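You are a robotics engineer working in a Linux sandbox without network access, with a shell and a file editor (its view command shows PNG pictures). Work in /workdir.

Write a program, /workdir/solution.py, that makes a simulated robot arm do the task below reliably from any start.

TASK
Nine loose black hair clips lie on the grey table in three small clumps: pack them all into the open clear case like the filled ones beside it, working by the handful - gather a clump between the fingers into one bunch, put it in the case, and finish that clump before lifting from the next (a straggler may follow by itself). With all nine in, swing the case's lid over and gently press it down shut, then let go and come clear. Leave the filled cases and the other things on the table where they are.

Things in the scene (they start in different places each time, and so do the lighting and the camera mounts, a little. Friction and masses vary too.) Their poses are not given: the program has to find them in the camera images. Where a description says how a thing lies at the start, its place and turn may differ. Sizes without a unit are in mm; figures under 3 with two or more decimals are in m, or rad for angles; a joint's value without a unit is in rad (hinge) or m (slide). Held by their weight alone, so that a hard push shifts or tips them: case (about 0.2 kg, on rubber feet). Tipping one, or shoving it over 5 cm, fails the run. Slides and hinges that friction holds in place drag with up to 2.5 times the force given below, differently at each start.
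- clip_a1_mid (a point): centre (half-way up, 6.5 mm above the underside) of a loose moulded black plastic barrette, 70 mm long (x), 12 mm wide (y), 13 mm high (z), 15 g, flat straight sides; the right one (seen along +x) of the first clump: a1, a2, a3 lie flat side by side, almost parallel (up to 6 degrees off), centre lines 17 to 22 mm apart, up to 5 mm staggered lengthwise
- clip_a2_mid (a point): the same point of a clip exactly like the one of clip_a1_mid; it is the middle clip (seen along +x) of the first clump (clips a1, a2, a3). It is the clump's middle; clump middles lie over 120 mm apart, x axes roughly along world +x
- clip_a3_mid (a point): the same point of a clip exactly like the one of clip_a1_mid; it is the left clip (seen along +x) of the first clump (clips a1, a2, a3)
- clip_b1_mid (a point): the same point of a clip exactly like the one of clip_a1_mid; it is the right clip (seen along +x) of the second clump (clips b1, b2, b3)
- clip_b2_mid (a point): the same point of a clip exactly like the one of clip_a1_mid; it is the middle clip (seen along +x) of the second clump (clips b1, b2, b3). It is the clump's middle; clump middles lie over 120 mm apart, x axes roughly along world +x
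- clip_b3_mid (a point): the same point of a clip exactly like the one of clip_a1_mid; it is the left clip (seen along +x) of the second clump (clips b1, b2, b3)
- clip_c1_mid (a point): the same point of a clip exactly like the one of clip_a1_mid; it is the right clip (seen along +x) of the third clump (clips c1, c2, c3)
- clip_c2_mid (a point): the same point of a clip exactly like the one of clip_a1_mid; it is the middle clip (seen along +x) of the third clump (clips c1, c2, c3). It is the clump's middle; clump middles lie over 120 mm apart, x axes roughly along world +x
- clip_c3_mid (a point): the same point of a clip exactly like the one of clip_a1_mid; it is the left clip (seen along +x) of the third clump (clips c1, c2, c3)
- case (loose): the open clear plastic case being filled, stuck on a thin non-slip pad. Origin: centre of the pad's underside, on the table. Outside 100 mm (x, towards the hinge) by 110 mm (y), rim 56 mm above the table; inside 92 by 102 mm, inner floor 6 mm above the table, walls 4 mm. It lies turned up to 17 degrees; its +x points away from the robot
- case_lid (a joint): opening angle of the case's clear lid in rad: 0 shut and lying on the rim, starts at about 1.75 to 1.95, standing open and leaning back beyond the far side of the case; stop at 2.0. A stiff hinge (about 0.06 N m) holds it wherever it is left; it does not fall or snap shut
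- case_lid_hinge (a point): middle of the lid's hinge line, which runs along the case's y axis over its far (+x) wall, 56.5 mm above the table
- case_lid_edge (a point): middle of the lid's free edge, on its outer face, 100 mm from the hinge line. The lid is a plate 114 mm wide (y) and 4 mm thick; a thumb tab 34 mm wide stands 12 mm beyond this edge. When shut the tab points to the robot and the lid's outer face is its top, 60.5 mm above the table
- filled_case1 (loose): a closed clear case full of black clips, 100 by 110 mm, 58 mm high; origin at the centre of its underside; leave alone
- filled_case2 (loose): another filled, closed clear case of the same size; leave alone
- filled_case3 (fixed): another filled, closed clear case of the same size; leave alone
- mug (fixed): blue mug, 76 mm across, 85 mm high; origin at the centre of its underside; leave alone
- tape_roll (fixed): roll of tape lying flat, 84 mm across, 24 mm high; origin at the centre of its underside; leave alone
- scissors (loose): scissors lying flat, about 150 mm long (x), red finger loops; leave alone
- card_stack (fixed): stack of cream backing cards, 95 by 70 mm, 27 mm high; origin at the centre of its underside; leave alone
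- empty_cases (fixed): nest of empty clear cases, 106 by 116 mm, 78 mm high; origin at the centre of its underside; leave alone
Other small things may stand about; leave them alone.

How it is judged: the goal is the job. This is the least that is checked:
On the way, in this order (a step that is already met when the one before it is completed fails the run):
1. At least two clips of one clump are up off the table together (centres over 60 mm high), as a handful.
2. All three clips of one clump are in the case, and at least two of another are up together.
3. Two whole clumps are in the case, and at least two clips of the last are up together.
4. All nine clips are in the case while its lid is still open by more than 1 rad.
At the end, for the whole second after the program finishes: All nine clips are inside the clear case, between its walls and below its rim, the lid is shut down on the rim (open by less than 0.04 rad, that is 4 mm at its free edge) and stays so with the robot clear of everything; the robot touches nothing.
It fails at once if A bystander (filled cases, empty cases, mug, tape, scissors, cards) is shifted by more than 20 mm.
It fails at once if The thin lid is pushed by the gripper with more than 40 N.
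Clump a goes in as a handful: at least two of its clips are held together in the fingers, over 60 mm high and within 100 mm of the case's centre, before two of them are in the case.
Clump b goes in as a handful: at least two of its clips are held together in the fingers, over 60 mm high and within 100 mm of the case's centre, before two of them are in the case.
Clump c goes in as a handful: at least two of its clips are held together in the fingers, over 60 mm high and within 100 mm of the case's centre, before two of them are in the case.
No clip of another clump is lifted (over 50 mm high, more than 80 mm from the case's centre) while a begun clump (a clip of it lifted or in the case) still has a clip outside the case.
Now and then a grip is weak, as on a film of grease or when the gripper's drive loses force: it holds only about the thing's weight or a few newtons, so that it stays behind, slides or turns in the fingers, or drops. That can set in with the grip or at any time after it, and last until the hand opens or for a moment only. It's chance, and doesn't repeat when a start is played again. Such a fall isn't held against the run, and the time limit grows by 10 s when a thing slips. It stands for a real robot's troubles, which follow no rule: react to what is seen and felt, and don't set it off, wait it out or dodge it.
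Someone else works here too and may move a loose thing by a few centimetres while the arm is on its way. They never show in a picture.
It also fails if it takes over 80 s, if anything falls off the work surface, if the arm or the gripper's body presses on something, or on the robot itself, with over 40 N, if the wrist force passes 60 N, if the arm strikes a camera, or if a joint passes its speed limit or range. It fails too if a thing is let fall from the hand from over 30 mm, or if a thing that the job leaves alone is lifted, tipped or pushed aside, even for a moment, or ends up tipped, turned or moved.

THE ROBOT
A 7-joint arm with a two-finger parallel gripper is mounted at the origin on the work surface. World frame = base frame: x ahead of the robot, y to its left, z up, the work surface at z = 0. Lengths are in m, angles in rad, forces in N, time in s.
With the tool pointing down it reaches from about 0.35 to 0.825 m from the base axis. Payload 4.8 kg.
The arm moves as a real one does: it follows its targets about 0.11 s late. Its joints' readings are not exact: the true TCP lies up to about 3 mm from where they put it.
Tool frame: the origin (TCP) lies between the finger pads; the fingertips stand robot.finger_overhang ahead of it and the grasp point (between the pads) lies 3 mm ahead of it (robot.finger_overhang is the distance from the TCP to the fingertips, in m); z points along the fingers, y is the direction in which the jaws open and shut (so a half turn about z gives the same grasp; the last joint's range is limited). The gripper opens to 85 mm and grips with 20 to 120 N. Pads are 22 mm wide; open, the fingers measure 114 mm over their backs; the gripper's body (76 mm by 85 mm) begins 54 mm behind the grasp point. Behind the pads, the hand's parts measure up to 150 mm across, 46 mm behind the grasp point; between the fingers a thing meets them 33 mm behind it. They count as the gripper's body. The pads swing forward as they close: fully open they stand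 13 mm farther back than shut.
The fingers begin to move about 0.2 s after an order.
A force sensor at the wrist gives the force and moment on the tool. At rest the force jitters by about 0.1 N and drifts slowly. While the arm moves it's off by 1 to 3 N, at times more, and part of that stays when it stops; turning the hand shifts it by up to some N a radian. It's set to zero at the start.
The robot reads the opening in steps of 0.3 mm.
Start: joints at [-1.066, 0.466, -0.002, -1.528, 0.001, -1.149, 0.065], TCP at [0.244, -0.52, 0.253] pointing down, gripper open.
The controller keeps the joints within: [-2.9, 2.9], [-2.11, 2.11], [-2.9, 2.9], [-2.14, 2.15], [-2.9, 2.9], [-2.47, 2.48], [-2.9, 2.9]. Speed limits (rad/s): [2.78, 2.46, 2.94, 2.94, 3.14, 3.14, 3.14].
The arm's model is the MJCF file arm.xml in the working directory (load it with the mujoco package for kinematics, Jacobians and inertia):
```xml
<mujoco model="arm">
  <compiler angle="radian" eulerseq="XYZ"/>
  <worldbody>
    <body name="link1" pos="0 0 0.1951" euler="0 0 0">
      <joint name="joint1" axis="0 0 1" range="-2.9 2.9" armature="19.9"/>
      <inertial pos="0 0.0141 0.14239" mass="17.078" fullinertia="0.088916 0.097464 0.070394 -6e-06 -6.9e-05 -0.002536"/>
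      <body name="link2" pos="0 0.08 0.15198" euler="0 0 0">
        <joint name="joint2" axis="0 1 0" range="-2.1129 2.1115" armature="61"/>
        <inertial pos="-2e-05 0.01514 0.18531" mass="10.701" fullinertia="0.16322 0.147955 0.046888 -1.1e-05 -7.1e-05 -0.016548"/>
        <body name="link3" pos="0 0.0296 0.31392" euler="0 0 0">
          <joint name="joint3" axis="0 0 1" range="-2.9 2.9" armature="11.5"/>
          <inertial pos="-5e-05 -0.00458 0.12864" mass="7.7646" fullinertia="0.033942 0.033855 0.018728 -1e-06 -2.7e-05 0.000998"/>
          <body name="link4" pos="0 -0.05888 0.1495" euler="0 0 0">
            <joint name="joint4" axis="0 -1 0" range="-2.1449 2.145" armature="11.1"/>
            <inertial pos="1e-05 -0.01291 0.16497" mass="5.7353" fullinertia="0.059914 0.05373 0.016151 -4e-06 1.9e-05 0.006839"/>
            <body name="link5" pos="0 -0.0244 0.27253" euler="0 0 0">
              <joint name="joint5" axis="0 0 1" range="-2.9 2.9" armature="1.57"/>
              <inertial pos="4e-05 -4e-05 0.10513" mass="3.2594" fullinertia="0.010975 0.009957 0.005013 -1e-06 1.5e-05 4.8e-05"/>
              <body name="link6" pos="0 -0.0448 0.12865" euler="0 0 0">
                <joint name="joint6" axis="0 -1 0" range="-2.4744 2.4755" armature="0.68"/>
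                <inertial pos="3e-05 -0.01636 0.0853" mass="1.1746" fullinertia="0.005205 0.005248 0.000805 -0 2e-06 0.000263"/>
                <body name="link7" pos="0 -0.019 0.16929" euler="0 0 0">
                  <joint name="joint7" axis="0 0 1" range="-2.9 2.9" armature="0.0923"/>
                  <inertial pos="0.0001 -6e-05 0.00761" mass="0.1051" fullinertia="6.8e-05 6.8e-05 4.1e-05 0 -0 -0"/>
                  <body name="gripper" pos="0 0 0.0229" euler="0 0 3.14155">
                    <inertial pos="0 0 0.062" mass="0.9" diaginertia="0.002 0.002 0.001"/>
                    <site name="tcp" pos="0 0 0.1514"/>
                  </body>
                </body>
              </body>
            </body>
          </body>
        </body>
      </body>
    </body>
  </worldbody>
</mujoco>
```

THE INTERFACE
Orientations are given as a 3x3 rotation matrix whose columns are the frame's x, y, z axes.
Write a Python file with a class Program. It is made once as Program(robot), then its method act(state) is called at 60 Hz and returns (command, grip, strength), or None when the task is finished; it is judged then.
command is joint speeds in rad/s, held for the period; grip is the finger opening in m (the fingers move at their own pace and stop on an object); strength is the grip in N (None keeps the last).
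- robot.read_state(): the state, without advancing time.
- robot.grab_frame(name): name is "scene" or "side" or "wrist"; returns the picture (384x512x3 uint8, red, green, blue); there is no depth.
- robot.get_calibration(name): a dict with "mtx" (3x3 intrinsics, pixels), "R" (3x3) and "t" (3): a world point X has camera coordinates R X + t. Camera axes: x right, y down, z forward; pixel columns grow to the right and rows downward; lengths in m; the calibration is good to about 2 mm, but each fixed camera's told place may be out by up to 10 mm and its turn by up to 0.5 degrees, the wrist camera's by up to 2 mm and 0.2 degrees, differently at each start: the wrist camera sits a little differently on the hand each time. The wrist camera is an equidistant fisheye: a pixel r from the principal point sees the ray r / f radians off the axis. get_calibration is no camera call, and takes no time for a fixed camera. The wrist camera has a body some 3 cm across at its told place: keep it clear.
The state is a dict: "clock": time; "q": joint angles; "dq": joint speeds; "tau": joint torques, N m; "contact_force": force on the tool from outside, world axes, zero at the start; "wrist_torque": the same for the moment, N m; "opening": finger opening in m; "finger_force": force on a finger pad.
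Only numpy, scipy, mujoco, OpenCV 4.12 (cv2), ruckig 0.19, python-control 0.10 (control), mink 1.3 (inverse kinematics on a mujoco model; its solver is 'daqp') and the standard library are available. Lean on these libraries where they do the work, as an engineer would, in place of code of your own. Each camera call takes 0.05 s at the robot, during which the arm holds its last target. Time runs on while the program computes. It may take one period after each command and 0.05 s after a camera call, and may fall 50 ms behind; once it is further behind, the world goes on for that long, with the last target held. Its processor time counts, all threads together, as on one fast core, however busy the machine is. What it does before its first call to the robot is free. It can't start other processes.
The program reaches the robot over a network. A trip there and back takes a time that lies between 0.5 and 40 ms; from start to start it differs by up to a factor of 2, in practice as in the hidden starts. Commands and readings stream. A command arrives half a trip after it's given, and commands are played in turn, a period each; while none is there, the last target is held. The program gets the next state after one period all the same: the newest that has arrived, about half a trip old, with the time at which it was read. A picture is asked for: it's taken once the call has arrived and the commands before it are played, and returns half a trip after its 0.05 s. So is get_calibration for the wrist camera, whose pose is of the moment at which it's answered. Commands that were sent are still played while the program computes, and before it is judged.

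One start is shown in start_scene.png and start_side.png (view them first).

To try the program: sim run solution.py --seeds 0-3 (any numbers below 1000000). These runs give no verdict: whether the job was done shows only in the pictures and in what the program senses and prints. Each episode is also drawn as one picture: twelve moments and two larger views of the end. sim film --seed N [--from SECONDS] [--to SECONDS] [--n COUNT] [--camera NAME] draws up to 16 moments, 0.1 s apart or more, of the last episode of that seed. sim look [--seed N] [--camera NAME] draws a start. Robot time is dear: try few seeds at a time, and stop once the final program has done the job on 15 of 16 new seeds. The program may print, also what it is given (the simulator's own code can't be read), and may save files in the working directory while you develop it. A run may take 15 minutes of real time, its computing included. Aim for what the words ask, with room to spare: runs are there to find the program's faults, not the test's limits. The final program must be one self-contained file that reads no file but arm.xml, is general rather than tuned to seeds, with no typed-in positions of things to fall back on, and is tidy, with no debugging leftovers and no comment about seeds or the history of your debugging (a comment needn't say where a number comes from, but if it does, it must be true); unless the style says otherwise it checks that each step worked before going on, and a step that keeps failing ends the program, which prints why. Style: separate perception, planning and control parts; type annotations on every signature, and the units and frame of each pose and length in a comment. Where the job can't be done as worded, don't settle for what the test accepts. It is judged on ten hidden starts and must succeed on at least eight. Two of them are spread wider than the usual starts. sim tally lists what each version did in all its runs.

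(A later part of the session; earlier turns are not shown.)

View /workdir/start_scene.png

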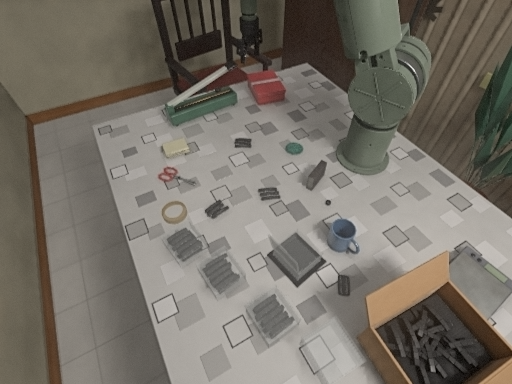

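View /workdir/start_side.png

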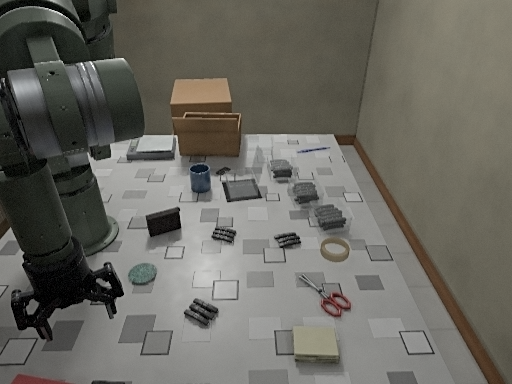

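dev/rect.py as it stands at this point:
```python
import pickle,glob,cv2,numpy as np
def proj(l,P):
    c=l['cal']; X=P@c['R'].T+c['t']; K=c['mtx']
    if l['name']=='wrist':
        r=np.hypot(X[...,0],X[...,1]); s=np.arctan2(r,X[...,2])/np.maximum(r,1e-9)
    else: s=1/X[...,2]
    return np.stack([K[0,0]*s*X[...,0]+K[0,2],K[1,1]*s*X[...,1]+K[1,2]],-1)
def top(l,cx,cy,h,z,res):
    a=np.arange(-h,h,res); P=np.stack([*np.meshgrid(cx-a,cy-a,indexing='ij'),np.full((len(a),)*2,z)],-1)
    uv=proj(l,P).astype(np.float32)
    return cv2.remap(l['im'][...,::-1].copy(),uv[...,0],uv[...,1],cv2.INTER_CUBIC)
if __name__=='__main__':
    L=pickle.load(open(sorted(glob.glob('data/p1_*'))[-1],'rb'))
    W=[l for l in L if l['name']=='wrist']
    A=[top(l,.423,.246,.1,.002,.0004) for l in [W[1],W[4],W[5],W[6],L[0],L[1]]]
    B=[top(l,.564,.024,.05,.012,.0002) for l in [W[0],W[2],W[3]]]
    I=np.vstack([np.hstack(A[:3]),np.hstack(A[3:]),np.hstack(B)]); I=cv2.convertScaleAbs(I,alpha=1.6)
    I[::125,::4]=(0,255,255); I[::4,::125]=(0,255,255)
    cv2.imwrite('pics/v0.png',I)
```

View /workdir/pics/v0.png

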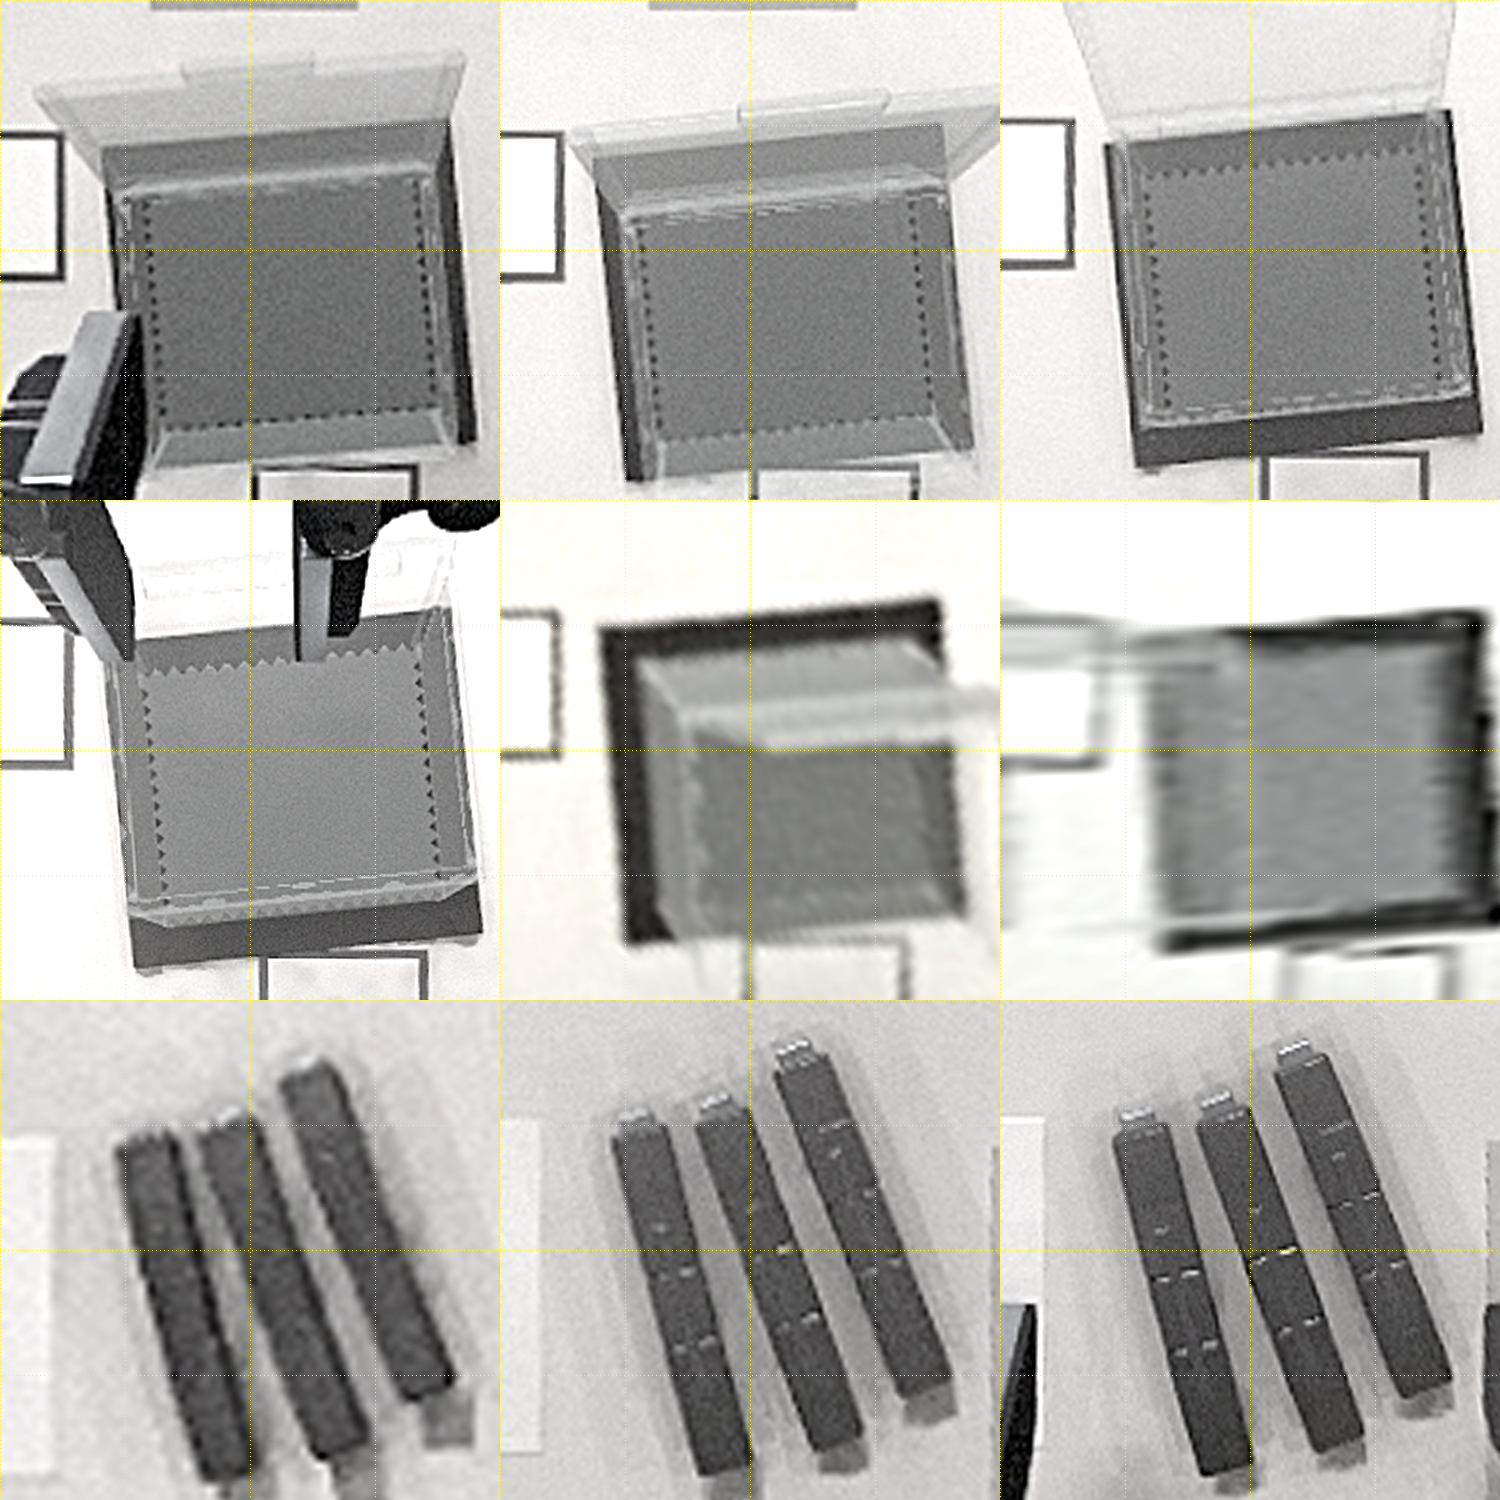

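```bash
cd /workdir && cat > dev/p_head.py <<'E'
"""Pack three clumps of hair clips into the clear case, a handful at a time, and shut its lid.

Lengths are in m, angles in rad, forces in N and times in s. Frames:
  world  the robot's base: x ahead, y left, z up, the table at z = 0
  tool   origin at the TCP, z along the fingers, y along the jaws' travel, wrist camera at +x
  case   origin under the case's centre, x towards the hinge, z up
The tool always points straight down; its yaw is the heading of its x axis in the world.
"""
from __future__ import annotations

from collections.abc import Callable, Generator, Sequence
from dataclasses import dataclass, replace
from typing import Any

import cv2
import mink
import mujoco
import numpy as np
import ruckig
from scipy import ndimage, optimize

Array = np.ndarray
State = dict[str, Any]
type Steps[T] = Generator[Array, None, T]  # yields joint speeds (rad/s), one set per period

# The things (m).
CLIP_LENGTH, CLIP_WIDTH, CLIP_HEIGHT = 0.070, 0.012, 0.013
CLUMPS, CLUMP_SIZE = 3, 3
CASE_HALF = np.array([0.050, 0.055])  # outside of the walls, case frame x and y
PAD_HALF = np.array([0.065, 0.070])  # the dark pad under the case, case frame x and y
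PAD_TOP, CASE_FLOOR, CASE_RIM = 0.002, 0.006, 0.056  # heights above the table
HINGE = np.array([0.050, 0.0565])  # case frame x and z
LID_THICKNESS, LID_REACH, LID_HALF_WIDTH = 0.004, 0.112, 0.057  # reach: hinge to the tab's end
LID_STOP = 2.0  # rad

# The hand (m, tool frame).
MAX_OPENING = 0.085
FINGER_HALF_WIDTH, FINGER_THICKNESS, FINGER_LENGTH = 0.011, 0.0145, 0.038
LINK_HALF_WIDTH, LINK_BULGE = 0.020, 0.033  # the linkage behind a pad: along x, beyond its face
SWING_ARM, SWING_OFFSET = 0.0575, 0.0057  # parallelogram that carries a pad


class Failure(Exception):
    """A step that cannot be done or keeps failing; it ends the program."""


def turn(yaw: float) -> Array:
    """Plane rotation by yaw (rad)."""
    return np.array([[np.cos(yaw), -np.sin(yaw)], [np.sin(yaw), np.cos(yaw)]])


def axis_difference(a: float, b: float) -> float:
    """Angle (rad, within a quarter turn) from the undirected axis b to the undirected axis a."""
    return (a - b + np.pi / 2) % np.pi - np.pi / 2


def pad_setback(opening: float) -> float:
    """How far (m) the fingertips stand behind their shut place at this opening (m)."""
    shut, now = np.sqrt(SWING_ARM**2 - (np.array([0.0, opening / 2]) - SWING_OFFSET) ** 2)
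    return float(shut - now)


@dataclass(frozen=True, eq=False)
class Pose:
    """A place on the table: xy (m) and yaw (rad), world frame."""

    xy: Array
    yaw: float

    def to_world(self, points: Array | Sequence[float]) -> Array:
        """Points (m) of this pose's frame in the world frame."""
        return self.xy + np.asarray(points) @ turn(self.yaw).T

    def to_local(self, points: Array) -> Array:
        """World points (m) in this pose's frame."""
        return (points - self.xy) @ turn(self.yaw)

    def box(self, x: Sequence[float], y: Sequence[float]) -> Array:
        """World corners (m) of the rectangle spanning the ranges x and y (m) of this frame."""
        return self.to_world(np.array([[x[0], y[0]], [x[1], y[0]], [x[1], y[1]], [x[0], y[1]]]))


def distance(a: Pose, b: Pose) -> float:
    """Distance (m) between two places."""
    return float(np.linalg.norm(a.xy - b.xy))


def middle(poses: Sequence[Pose]) -> Pose:
    """Mean place and mean undirected axis of several poses (world frame)."""
    yaw = np.angle(sum(np.exp(2j * pose.yaw) for pose in poses)) / 2
    return Pose(np.mean([pose.xy for pose in poses], axis=0), float(yaw))


E
cat > dev/p_perc.py <<'E'
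# ---------------------------------------------------------------------------- perception

CLIP_SHADE = 0.56  # a clip is darker than this share of the table's brightness
PAD_SHADE = 0.78  # so is the case's pad, even seen through clear plastic


@dataclass(frozen=True, eq=False)
class Map:
    """A picture laid onto a level plane: rows run along world x, columns along world y."""

    origin: Array  # world xy (m) of cell (0, 0)
    cell: float  # m
    shade: Array  # brightness as a share of the surrounding table's
    seen: Array  # cells inside the picture and not hidden by the hand

    def to_world(self, cells: Array) -> Array:
        """World xy (m) of (row, column) cells."""
        return self.origin + cells * self.cell

    def disc(self, diameter: float) -> Array:
        """Round structuring element of about this diameter (m)."""
        size = 2 * int(diameter / self.cell / 2) + 1
        return cv2.getStructuringElement(cv2.MORPH_ELLIPSE, (size, size))


def project(points: Array, intrinsics: Array) -> Array:
    """Fisheye pixels (column, row) of points (m) in the camera's frame."""
    radius = np.maximum(np.hypot(points[..., 0], points[..., 1]), 1e-9)
    scale = np.arctan2(radius, points[..., 2]) / radius
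    return points[..., :2] * scale[..., None] * np.diag(intrinsics)[:2] + intrinsics[:2, 2]


class View:
    """One wrist picture with its calibration and the part of it that the hand leaves free."""

    def __init__(self, picture: Array, calibration: dict[str, Array], tool: Array,
                 tip: float, opening: float, holding: bool) -> None:
        """tool: 4x4 tool pose (m, world); tip: fingertips' z (m, tool); opening in m."""
        self.grey = cv2.cvtColor(picture, cv2.COLOR_RGB2GRAY).astype(np.float32)
        self.intrinsics, self.rotation, self.shift = (np.asarray(calibration[key])
                                                      for key in ("mtx", "R", "t"))
        self.eye = -self.rotation.T @ self.shift  # camera's place (m, world)
        self.tool, self.tip = tool, tip
        self.free = np.ones(self.grey.shape, np.uint8)
        face = opening / 2
        for side in (-1, 1):
            self._hide(FINGER_HALF_WIDTH, (side * face, side * (face + FINGER_THICKNESS)),
                       (tip - FINGER_LENGTH, tip))
        self._hide(LINK_HALF_WIDTH, (-face - LINK_BULGE, face + LINK_BULGE),
                   (tip - 0.060, tip - FINGER_LENGTH))
        self._hide(LINK_HALF_WIDTH, (-0.075, 0.075), (tip - 0.110, tip - 0.058))
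        if holding:
            self._hide(CLIP_LENGTH / 2 + 0.010, (-face, face), (tip - CLIP_HEIGHT, tip + 0.004))
        self.free = cv2.erode(self.free, np.ones((11, 11), np.uint8))

    def _hide(self, half_x: float, y: tuple[float, float], z: tuple[float, float]) -> None:
        """Mark the image of a box (m, tool frame) as hidden."""
        grid = np.meshgrid([-half_x, half_x], np.linspace(*y, 7), np.linspace(*z, 3))
        pixels = self.pixels(self.from_tool(np.stack(grid, -1).reshape(-1, 3)))
        cv2.fillConvexPoly(self.free, cv2.convexHull(pixels.astype(np.int32)), 0)

    def from_tool(self, points: Array) -> Array:
        """Tool-frame points (m) in the world frame."""
        return points @ self.tool[:3, :3].T + self.tool[:3, 3]

    def pixels(self, points: Array) -> Array:
        """Pixels (column, row) of world points (m)."""
        return project(points @ self.rotation.T + self.shift, self.intrinsics).astype(np.float32)

    def sample(self, xy: Array, height: float) -> tuple[Array, Array]:
        """Brightness and visibility of a 2-D array of world points xy (m) at a height (m)."""
        pixels = self.pixels(np.dstack([xy, np.full(xy.shape[:2], height)]))
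        return (cv2.remap(self.grey, pixels, None, cv2.INTER_LINEAR),
                cv2.remap(self.free, pixels, None, cv2.INTER_NEAREST) > 0)

    def map(self, centre: Array, half: Sequence[float], cell: float, height: float) -> Map:
        """Map of the area centre +- half (m, world xy) at a height (m), with cells of cell m."""
        axes = [np.arange(c - h, c + h, cell) for c, h in zip(centre, half)]
        grey, seen = self.sample(np.dstack(np.meshgrid(*axes, indexing="ij")), height)
        grey[~seen] = np.median(grey[seen]) if seen.any() else 1.0
        step = round(0.014 / cell)
        table = ndimage.percentile_filter(grey[::step, ::step], 70, size=15)
        table = cv2.resize(cv2.blur(table, (3, 3)), grey.shape[::-1])
        return Map(centre - np.asarray(half), cell, grey / np.maximum(table, 1.0), seen)


@dataclass(frozen=True, eq=False)
class Blob:
    """A patch of dark things lying close together."""

    points: Array  # its cells, world xy (m)
    clips: list[Pose]  # the clips that explain it; none if it is something else
    misfit: float  # share of its area on which it and the clips differ


def box_kernel(half: Array, yaw: float, cell: float, radius: float) -> Array:
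    """Filter kernel (radius m, cells of cell m) that averages over a turned box +-half (m)."""
    steps = np.arange(-round(radius / cell), round(radius / cell) + 1) * cell
    local = np.dstack(np.meshgrid(steps, steps, indexing="ij")) @ turn(yaw)
    kernel = np.clip((half - np.abs(local)) / cell + 0.5, 0, 1).prod(-1)
    return (kernel / kernel.sum()).astype(np.float32)


class ClipFinder:
    """Explains dark patches of a map as clips lying flat."""

    CELL = 0.0015  # m
    HALF = np.array([CLIP_LENGTH, CLIP_WIDTH]) / 2  # m, clip frame

    def __init__(self) -> None:
        self.yaws = np.arange(-90, 90, 6) * np.pi / 180
        # A clip at a patch's edge scores best, so that a tight bunch is peeled from outside.
        self.kernels = [1.4 * box_kernel(self.HALF, yaw, self.CELL, 0.042)
                        - 0.4 * box_kernel(self.HALF + 0.004, yaw, self.CELL, 0.042)
                        for yaw in self.yaws]

    def blobs(self, view: View, centre: Array, half: Sequence[float]) -> list[Blob]:
        """All dark patches in the area centre +- half (m, world xy)."""
        chart = view.map(centre, half, self.CELL, CLIP_HEIGHT / 2)
        dark = ((ndimage.median_filter(chart.shade, 3) < CLIP_SHADE) & chart.seen).astype(np.uint8)
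        dark = cv2.morphologyEx(dark, cv2.MORPH_OPEN, np.ones((4, 4), np.uint8), anchor=(2, 2))
        labels, _ = ndimage.label(cv2.dilate(dark, chart.disc(0.014)))
        blobs = []
        for index, window in enumerate(ndimage.find_objects(labels), 1):
            patch = (labels[window] == index) & (dark[window] > 0)
            corner = chart.to_world(np.array([window[0].start, window[1].start]))
            blobs.append(self._explain(patch, corner, view.eye))
        return blobs

    def _explain(self, patch: Array, corner: Array, eye: Array) -> Blob:
        """Fit clips to a patch whose cell (0, 0) is at corner (m, world), seen from eye (m)."""
        cells = np.argwhere(patch)
        points = corner + cells * self.CELL
        share = len(points) * self.CELL**2 / (CLIP_LENGTH * CLIP_WIDTH)
        if not 0.6 < share < 3 * CLUMP_SIZE:
            return Blob(points, [], 1.0)
        # Seen aslant, a clip's sides show too and widen its outline.
        slant = (points.mean(0) - eye[:2]) / eye[2] * CLIP_HEIGHT / 2

        def depth(clip: Pose) -> Array:
            """How far (m) inside the clip's outline each point lies."""
            half = self.HALF + np.abs(slant @ turn(clip.yaw))
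            return (half - np.abs(clip.to_local(points))).min(-1)

        clips: list[Pose] = []
        rest = patch.astype(np.float32)
        while rest.sum() * self.CELL**2 > 0.5 * CLIP_LENGTH * CLIP_WIDTH:
            scores = np.array([cv2.filter2D(rest, -1, kernel, borderType=cv2.BORDER_CONSTANT)
                               for kernel in self.kernels])
            best = np.unravel_index(scores.argmax(), scores.shape)
            if scores[best] < 0.6:
                break
            clips.append(Pose(corner + np.array(best[1:]) * self.CELL, self.yaws[best[0]]))
            rest[tuple(cells[depth(clips[-1]) > 0].T)] = 0
        if not clips:
            return Blob(points, [], 1.0)
        for _ in range(3):
            depths = np.array([depth(clip) for clip in clips])
            floor = np.maximum(np.minimum(depths.max(0), 0.002), -0.003)
            clips = [self._axis(points[row >= floor]) for row in depths]
        inside = np.max([depth(clip) for clip in clips], axis=0) > -self.CELL
        lacking = max(0.0, 1 - inside.sum() * self.CELL**2 / (len(clips) * CLIP_LENGTH * CLIP_WIDTH))
        misfit = 1 - inside.mean() + lacking
        return Blob(points, clips if misfit < 0.25 else [], float(misfit))

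    @staticmethod
    def _axis(points: Array) -> Pose:
        """Centre and long axis of a cloud of points (m, world)."""
        spread = np.cov(points.T)
        return Pose(points.mean(0),
                    float(np.arctan2(2 * spread[0, 1], spread[0, 0] - spread[1, 1]) / 2))


def search_case(view: View, centre: Array, half: Sequence[float]) -> Pose | None:
    """Find the case by its dark pad in the area centre +- half (m, world xy)."""
    chart = view.map(centre, half, 0.003, PAD_TOP)
    dark = np.where(chart.seen, chart.shade < PAD_SHADE, 0.5).astype(np.float32)
    yaws = np.radians(np.arange(-36, 37, 4))
    scores = []
    for yaw in yaws:
        inner, outer = (box_kernel(PAD_HALF + rim, yaw, chart.cell, 0.115) for rim in (0, 0.012))
        ring = np.maximum(outer / outer.max() - inner / inner.max(), 0)
        scores.append(cv2.filter2D(dark, -1, inner - ring / ring.sum()))
    best = np.unravel_index(np.argmax(scores), np.shape(scores))
    if scores[best[0]][best[1:]] < 0.4:
        return None
    return fit_case(view, Pose(chart.to_world(np.array(best[1:])), yaws[best[0]]))


def fit_case(view: View, guess: Pose) -> Pose | None:
    """Fit the pad's outline to the edges within a few mm of a guess; None if they don't match."""
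    normals = np.repeat([[1, 0], [0, 1], [-1, 0], [0, -1]], 25, axis=0)
    along = np.tile(np.linspace(-0.92, 0.92, 25), 4)[:, None] * np.abs(normals[:, ::-1])
    outline = (normals + along) * PAD_HALF  # m, case frame
    offsets = np.arange(-0.010, 0.0101, 0.0005)  # m, outwards
    case = guess
    for _ in range(2):
        probes = case.to_world(outline[:, None] + offsets[:, None] * normals[:, None])
        grey, seen = view.sample(probes, PAD_TOP)
        # The edge is where it gets as bright as the table; clear walls make weaker steps.
        grey = grey / max(np.percentile(grey[seen], 85), 1.0) if seen.any() else grey
        rise = ndimage.gaussian_filter1d(np.maximum(grey, 0.55), 2.0, axis=1, order=1)
        usable = seen.all(1) & (rise.max(1) > 0.015)
        if usable.sum() < 30:
            return None
        edge = probes[np.arange(len(probes)), rise.argmax(1)][usable]

        def gaps(x: Array) -> Array:
            """Distance (m) of each edge point from its side of the pad at x, y (m), yaw (rad)."""
            return ((Pose(x[:2], x[2]).to_local(edge) - outline[usable]) * normals[usable]).sum(1)

        fit = optimize.least_squares(gaps, [*case.xy, case.yaw], loss="soft_l1", f_scale=0.0005)
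        case = Pose(fit.x[:2], float(fit.x[2]))
    matching = normals[usable][np.abs(fit.fun) < 0.002]
    if np.abs(matching).sum(0).min() < 12 or len(matching) < 0.6 * seen.all(1).sum():
        return None
    return case


def track_case(view: View, last: Pose) -> Pose | None:
    """The case's pose (world), expected at last but possibly moved by some centimetres."""
    return fit_case(view, last) or search_case(view, last.xy, (0.18, 0.18))


E
cat > dev/t1.py <<'E'
import pickle,glob,time
L=pickle.load(open(sorted(glob.glob('data/p1_*'))[-1],'rb'))
F=ClipFinder(); out=[]
for l in L:
    if l['name']!='wrist': continue
    T=np.eye(4);T[:3,:3]=l['R'];T[:3,3]=l['p']
    v=View(l['im'],l['cal'],T,.022-pad_setback(l['opening']),l['opening'],False)
    t=time.time(); B=F.blobs(v,np.array([.58,0]),(.27,.5)); t1=time.time(); c=search_case(v,np.array([.58,0]),(.3,.5)); t2=time.time()
    print('view',round(t1-t,2),round(t2-t1,2),c and (c.xy.round(4),round(c.yaw,3)))
    im=cv2.resize(l['im'][...,::-1]*(1+(v.free==0)[...,None]*np.array([0,0,1],np.uint8)),None,fx=1.25,fy=1.25)
    for b in B:
        if b.misfit<1: print('   ',b.points.mean(0).round(3),round(b.misfit,2),[(c.xy.round(4).tolist(),round(c.yaw,2)) for c in b.clips])
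        for k in b.clips: cv2.polylines(im,[(1.25*v.pixels(np.c_[k.box((-.035,.035),(-.006,.006)),[.0065]*4])).astype(np.int32)],True,(0,255,0))
    if c: cv2.polylines(im,[(1.25*v.pixels(np.c_[c.box((-.065,.065),(-.07,.07)),[.002]*4])).astype(np.int32)],True,(0,255,255))
    out.append(im)
out.append(out[0]*0)
cv2.imwrite('pics/v0.png',np.vstack([np.hstack(out[i:i+3]) for i in (0,3,6)]))
E
sed -i 's/cv2.morphologyEx(dark, cv2.MORPH_OPEN, np.ones((4, 4), np.uint8), anchor=(2, 2))/cv2.morphologyEx(dark, cv2.MORPH_OPEN, chart.disc(0.007))/' dev/p_perc.py
cat dev/p_head.py dev/p_perc.py dev/t1.py > dev/tmp.py; OMP_NUM_THREADS=1 python dev/tmp.py
```

View /workdir/pics/v0.png

```text
view 0.76 0.11 (array([0.4046, 0.2321]), 0.084)
    [0.419 0.393] 0.01 [([0.4263, 0.3922], 1.15), ([0.4107, 0.3963], 1.02)]
    [ 0.542 -0.2  ] 0.0 [([0.5453, -0.1798], -0.1), ([0.5391, -0.2193], 0.05), ([0.543, -0.2034], 0.0), ([0.5423, -0.1903], 0.01)]
    [0.557 0.02 ] 0.0 [([0.5546, 0.0181], 0.35), ([0.5515, 0.0378], 0.26), ([0.5663, 0.0015], 0.37)]
    [ 0.656 -0.191] 0.01 [([0.6635, -0.2085], 0.19), ([0.6498, -0.1725], 0.32), ([0.6553, -0.1897], 0.27)]
    [0.698 0.382] 0.07 [([0.6936, 0.3626], 0.07), ([0.7031, 0.3825], 0.06), ([0.6789, 0.41], 0.01)]
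    [0.744 0.256] 0.36 []
    [0.746 0.115] 0.45 []
    [ 0.777 -0.351] 0.87 []
view 0.73 0.11 None
    [0.425 0.227] 0.1 [([0.3996, 0.2129], -1.55), ([0.4134, 0.2001], 1.57), ([0.4271, 0.2076], 1.55), ([0.4409, 0.21], -1.54), ([0.4188, 0.2657], 1.26), ([0.4617, 0.2658], -1.48), ([0.4323, 0.2591], 1.29), ([0.4256, 0.1674], 0.07)]
    [0.421 0.395] 0.07 [([0.4262, 0.3923], 1.06), ([0.4106, 0.3983], 1.01)]
    [ 0.543 -0.2  ] 0.0 [([0.5474, -0.1814], -0.14), ([0.5443, -0.1996], -0.05), ([0.5411, -0.2192], 0.04)]
    [0.559 0.018] 0.0 [([0.554, 0.0367], 0.24), ([0.5571, 0.017], 0.34), ([0.566, 0.0011], 0.34)]
    [ 0.659 -0.19 ] 0.0 [([0.6519, -0.1716], 0.32), ([0.6564, -0.1872], 0.29), ([0.6661, -0.2073], 0.2)]
    [0.694 0.406] 0.28 []
view 0.43 0.1 None
    [0.419 0.389] 0.11 [([0.4187, 0.3895], 1.14)]
    [0.462 0.265] 0.01 [([0.4618, 0.2646], -1.45)]
    [ 0.543 -0.202] 0.0 [([0.5469, -0.1831], -0.12), ([0.5443, -0.2006], -0.08), ([0.5398, -0.2213], 0.04)]
    [0.558 0.018] 0.0 [([0.555, 0.017], 0.35), ([0.5516, 0.0373], 0.26), ([0.5667, 0.0002], 0.37)]
    [ 0.659 -0.192] 0.01 [([0.6522, -0.1727], 0.31), ([0.6564, -0.1886], 0.29), ([0.6662, -0.2085], 0.18)]
    [0.731 0.264] 0.4 []
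    [0.709 0.091] 0.32 []
view 0.18 0.1 None
    [0.462 0.262] 0.0 [([0.4622, 0.262], -1.46)]
    [ 0.528 -0.18 ] 0.24 [([0.5284, -0.1805], 0.43)]
    [0.571 0.02 ] 0.33 []
    [0.715 0.222] 0.63 []
view 0.19 0.09 (array([0.402 , 0.2328]), 0.098)
    [0.421 0.396] 0.07 [([0.426, 0.3929], 1.06), ([0.4109, 0.3993], 1.0)]
    [0.56  0.018] 0.0 [([0.5536, 0.0366], 0.26), ([0.5685, 0.0006], 0.37), ([0.557, 0.0166], 0.34)]
view 0.58 0.09 (array([0.4074, 0.2288]), 0.099)
    [0.36  0.233] 0.35 []
    [0.452 0.212] 0.07 [([0.4612, 0.2551], -1.49), ([0.4663, 0.1963], -1.55), ([0.4194, 0.1694], 0.09)]
    [0.425 0.389] 0.28 []
    [ 0.549 -0.208] 0.0 [([0.5531, -0.188], -0.16), ([0.5513, -0.2049], -0.09), ([0.5466, -0.2257], -0.01)]
    [0.559 0.013] 0.16 [([0.5557, 0.012], -0.5), ([0.565, 0.0247], -0.48), ([0.5514, -0.004], -0.43)]
    [ 0.666 -0.197] 0.0 [([0.6563, -0.18], 0.34), ([0.6647, -0.1941], 0.32), ([0.6736, -0.215], 0.17)]
    [ 0.776 -0.338] 0.08 [([0.7677, -0.3129], -1.02), ([0.7999, -0.3647], -1.51), ([0.7726, -0.3494], 1.43)]
view 0.33 0.09 (array([0.4041, 0.2289]), 0.095)
    [0.382 0.226] 0.18 [([0.4183, 0.1697], 0.09), ([0.3469, 0.2568], -1.52), ([0.3541, 0.1895], -1.46), ([0.4008, 0.2893], 0.09)]
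    [0.423 0.389] 0.32 []
    [0.546 0.001] 0.12 [([0.5485, 0.0059], -0.8), ([0.5428, -0.0068], -0.85)]
    [ 0.671 -0.195] 0.01 [([0.6596, -0.1798], 0.26), ([0.6672, -0.1925], 0.1), ([0.6782, -0.2137], -0.22)]
view 0.55 0.08 (array([0.4075, 0.2288]), 0.099)
    [0.356 0.233] 0.26 []
    [0.45  0.209] 0.14 [([0.4614, 0.2557], -1.47), ([0.4339, 0.17], 0.05), ([0.4658, 0.2074], -1.46)]
    [0.425 0.388] 0.29 []
    [ 0.549 -0.208] 0.0 [([0.5464, -0.2264], -0.02), ([0.5511, -0.2078], -0.02), ([0.5526, -0.1883], -0.15)]
    [0.549 0.011] 0.08 [([0.5577, 0.0084], 1.53), ([0.5384, 0.0133], -1.53)]
    [ 0.667 -0.197] 0.01 [([0.658, -0.1796], 0.32), ([0.6648, -0.1945], 0.33), ([0.6737, -0.2153], 0.14)]
    [ 0.777 -0.342] 0.07 [([0.769, -0.3152], -1.03), ([0.7994, -0.3661], -1.52), ([0.7717, -0.3525], 1.51)]
```

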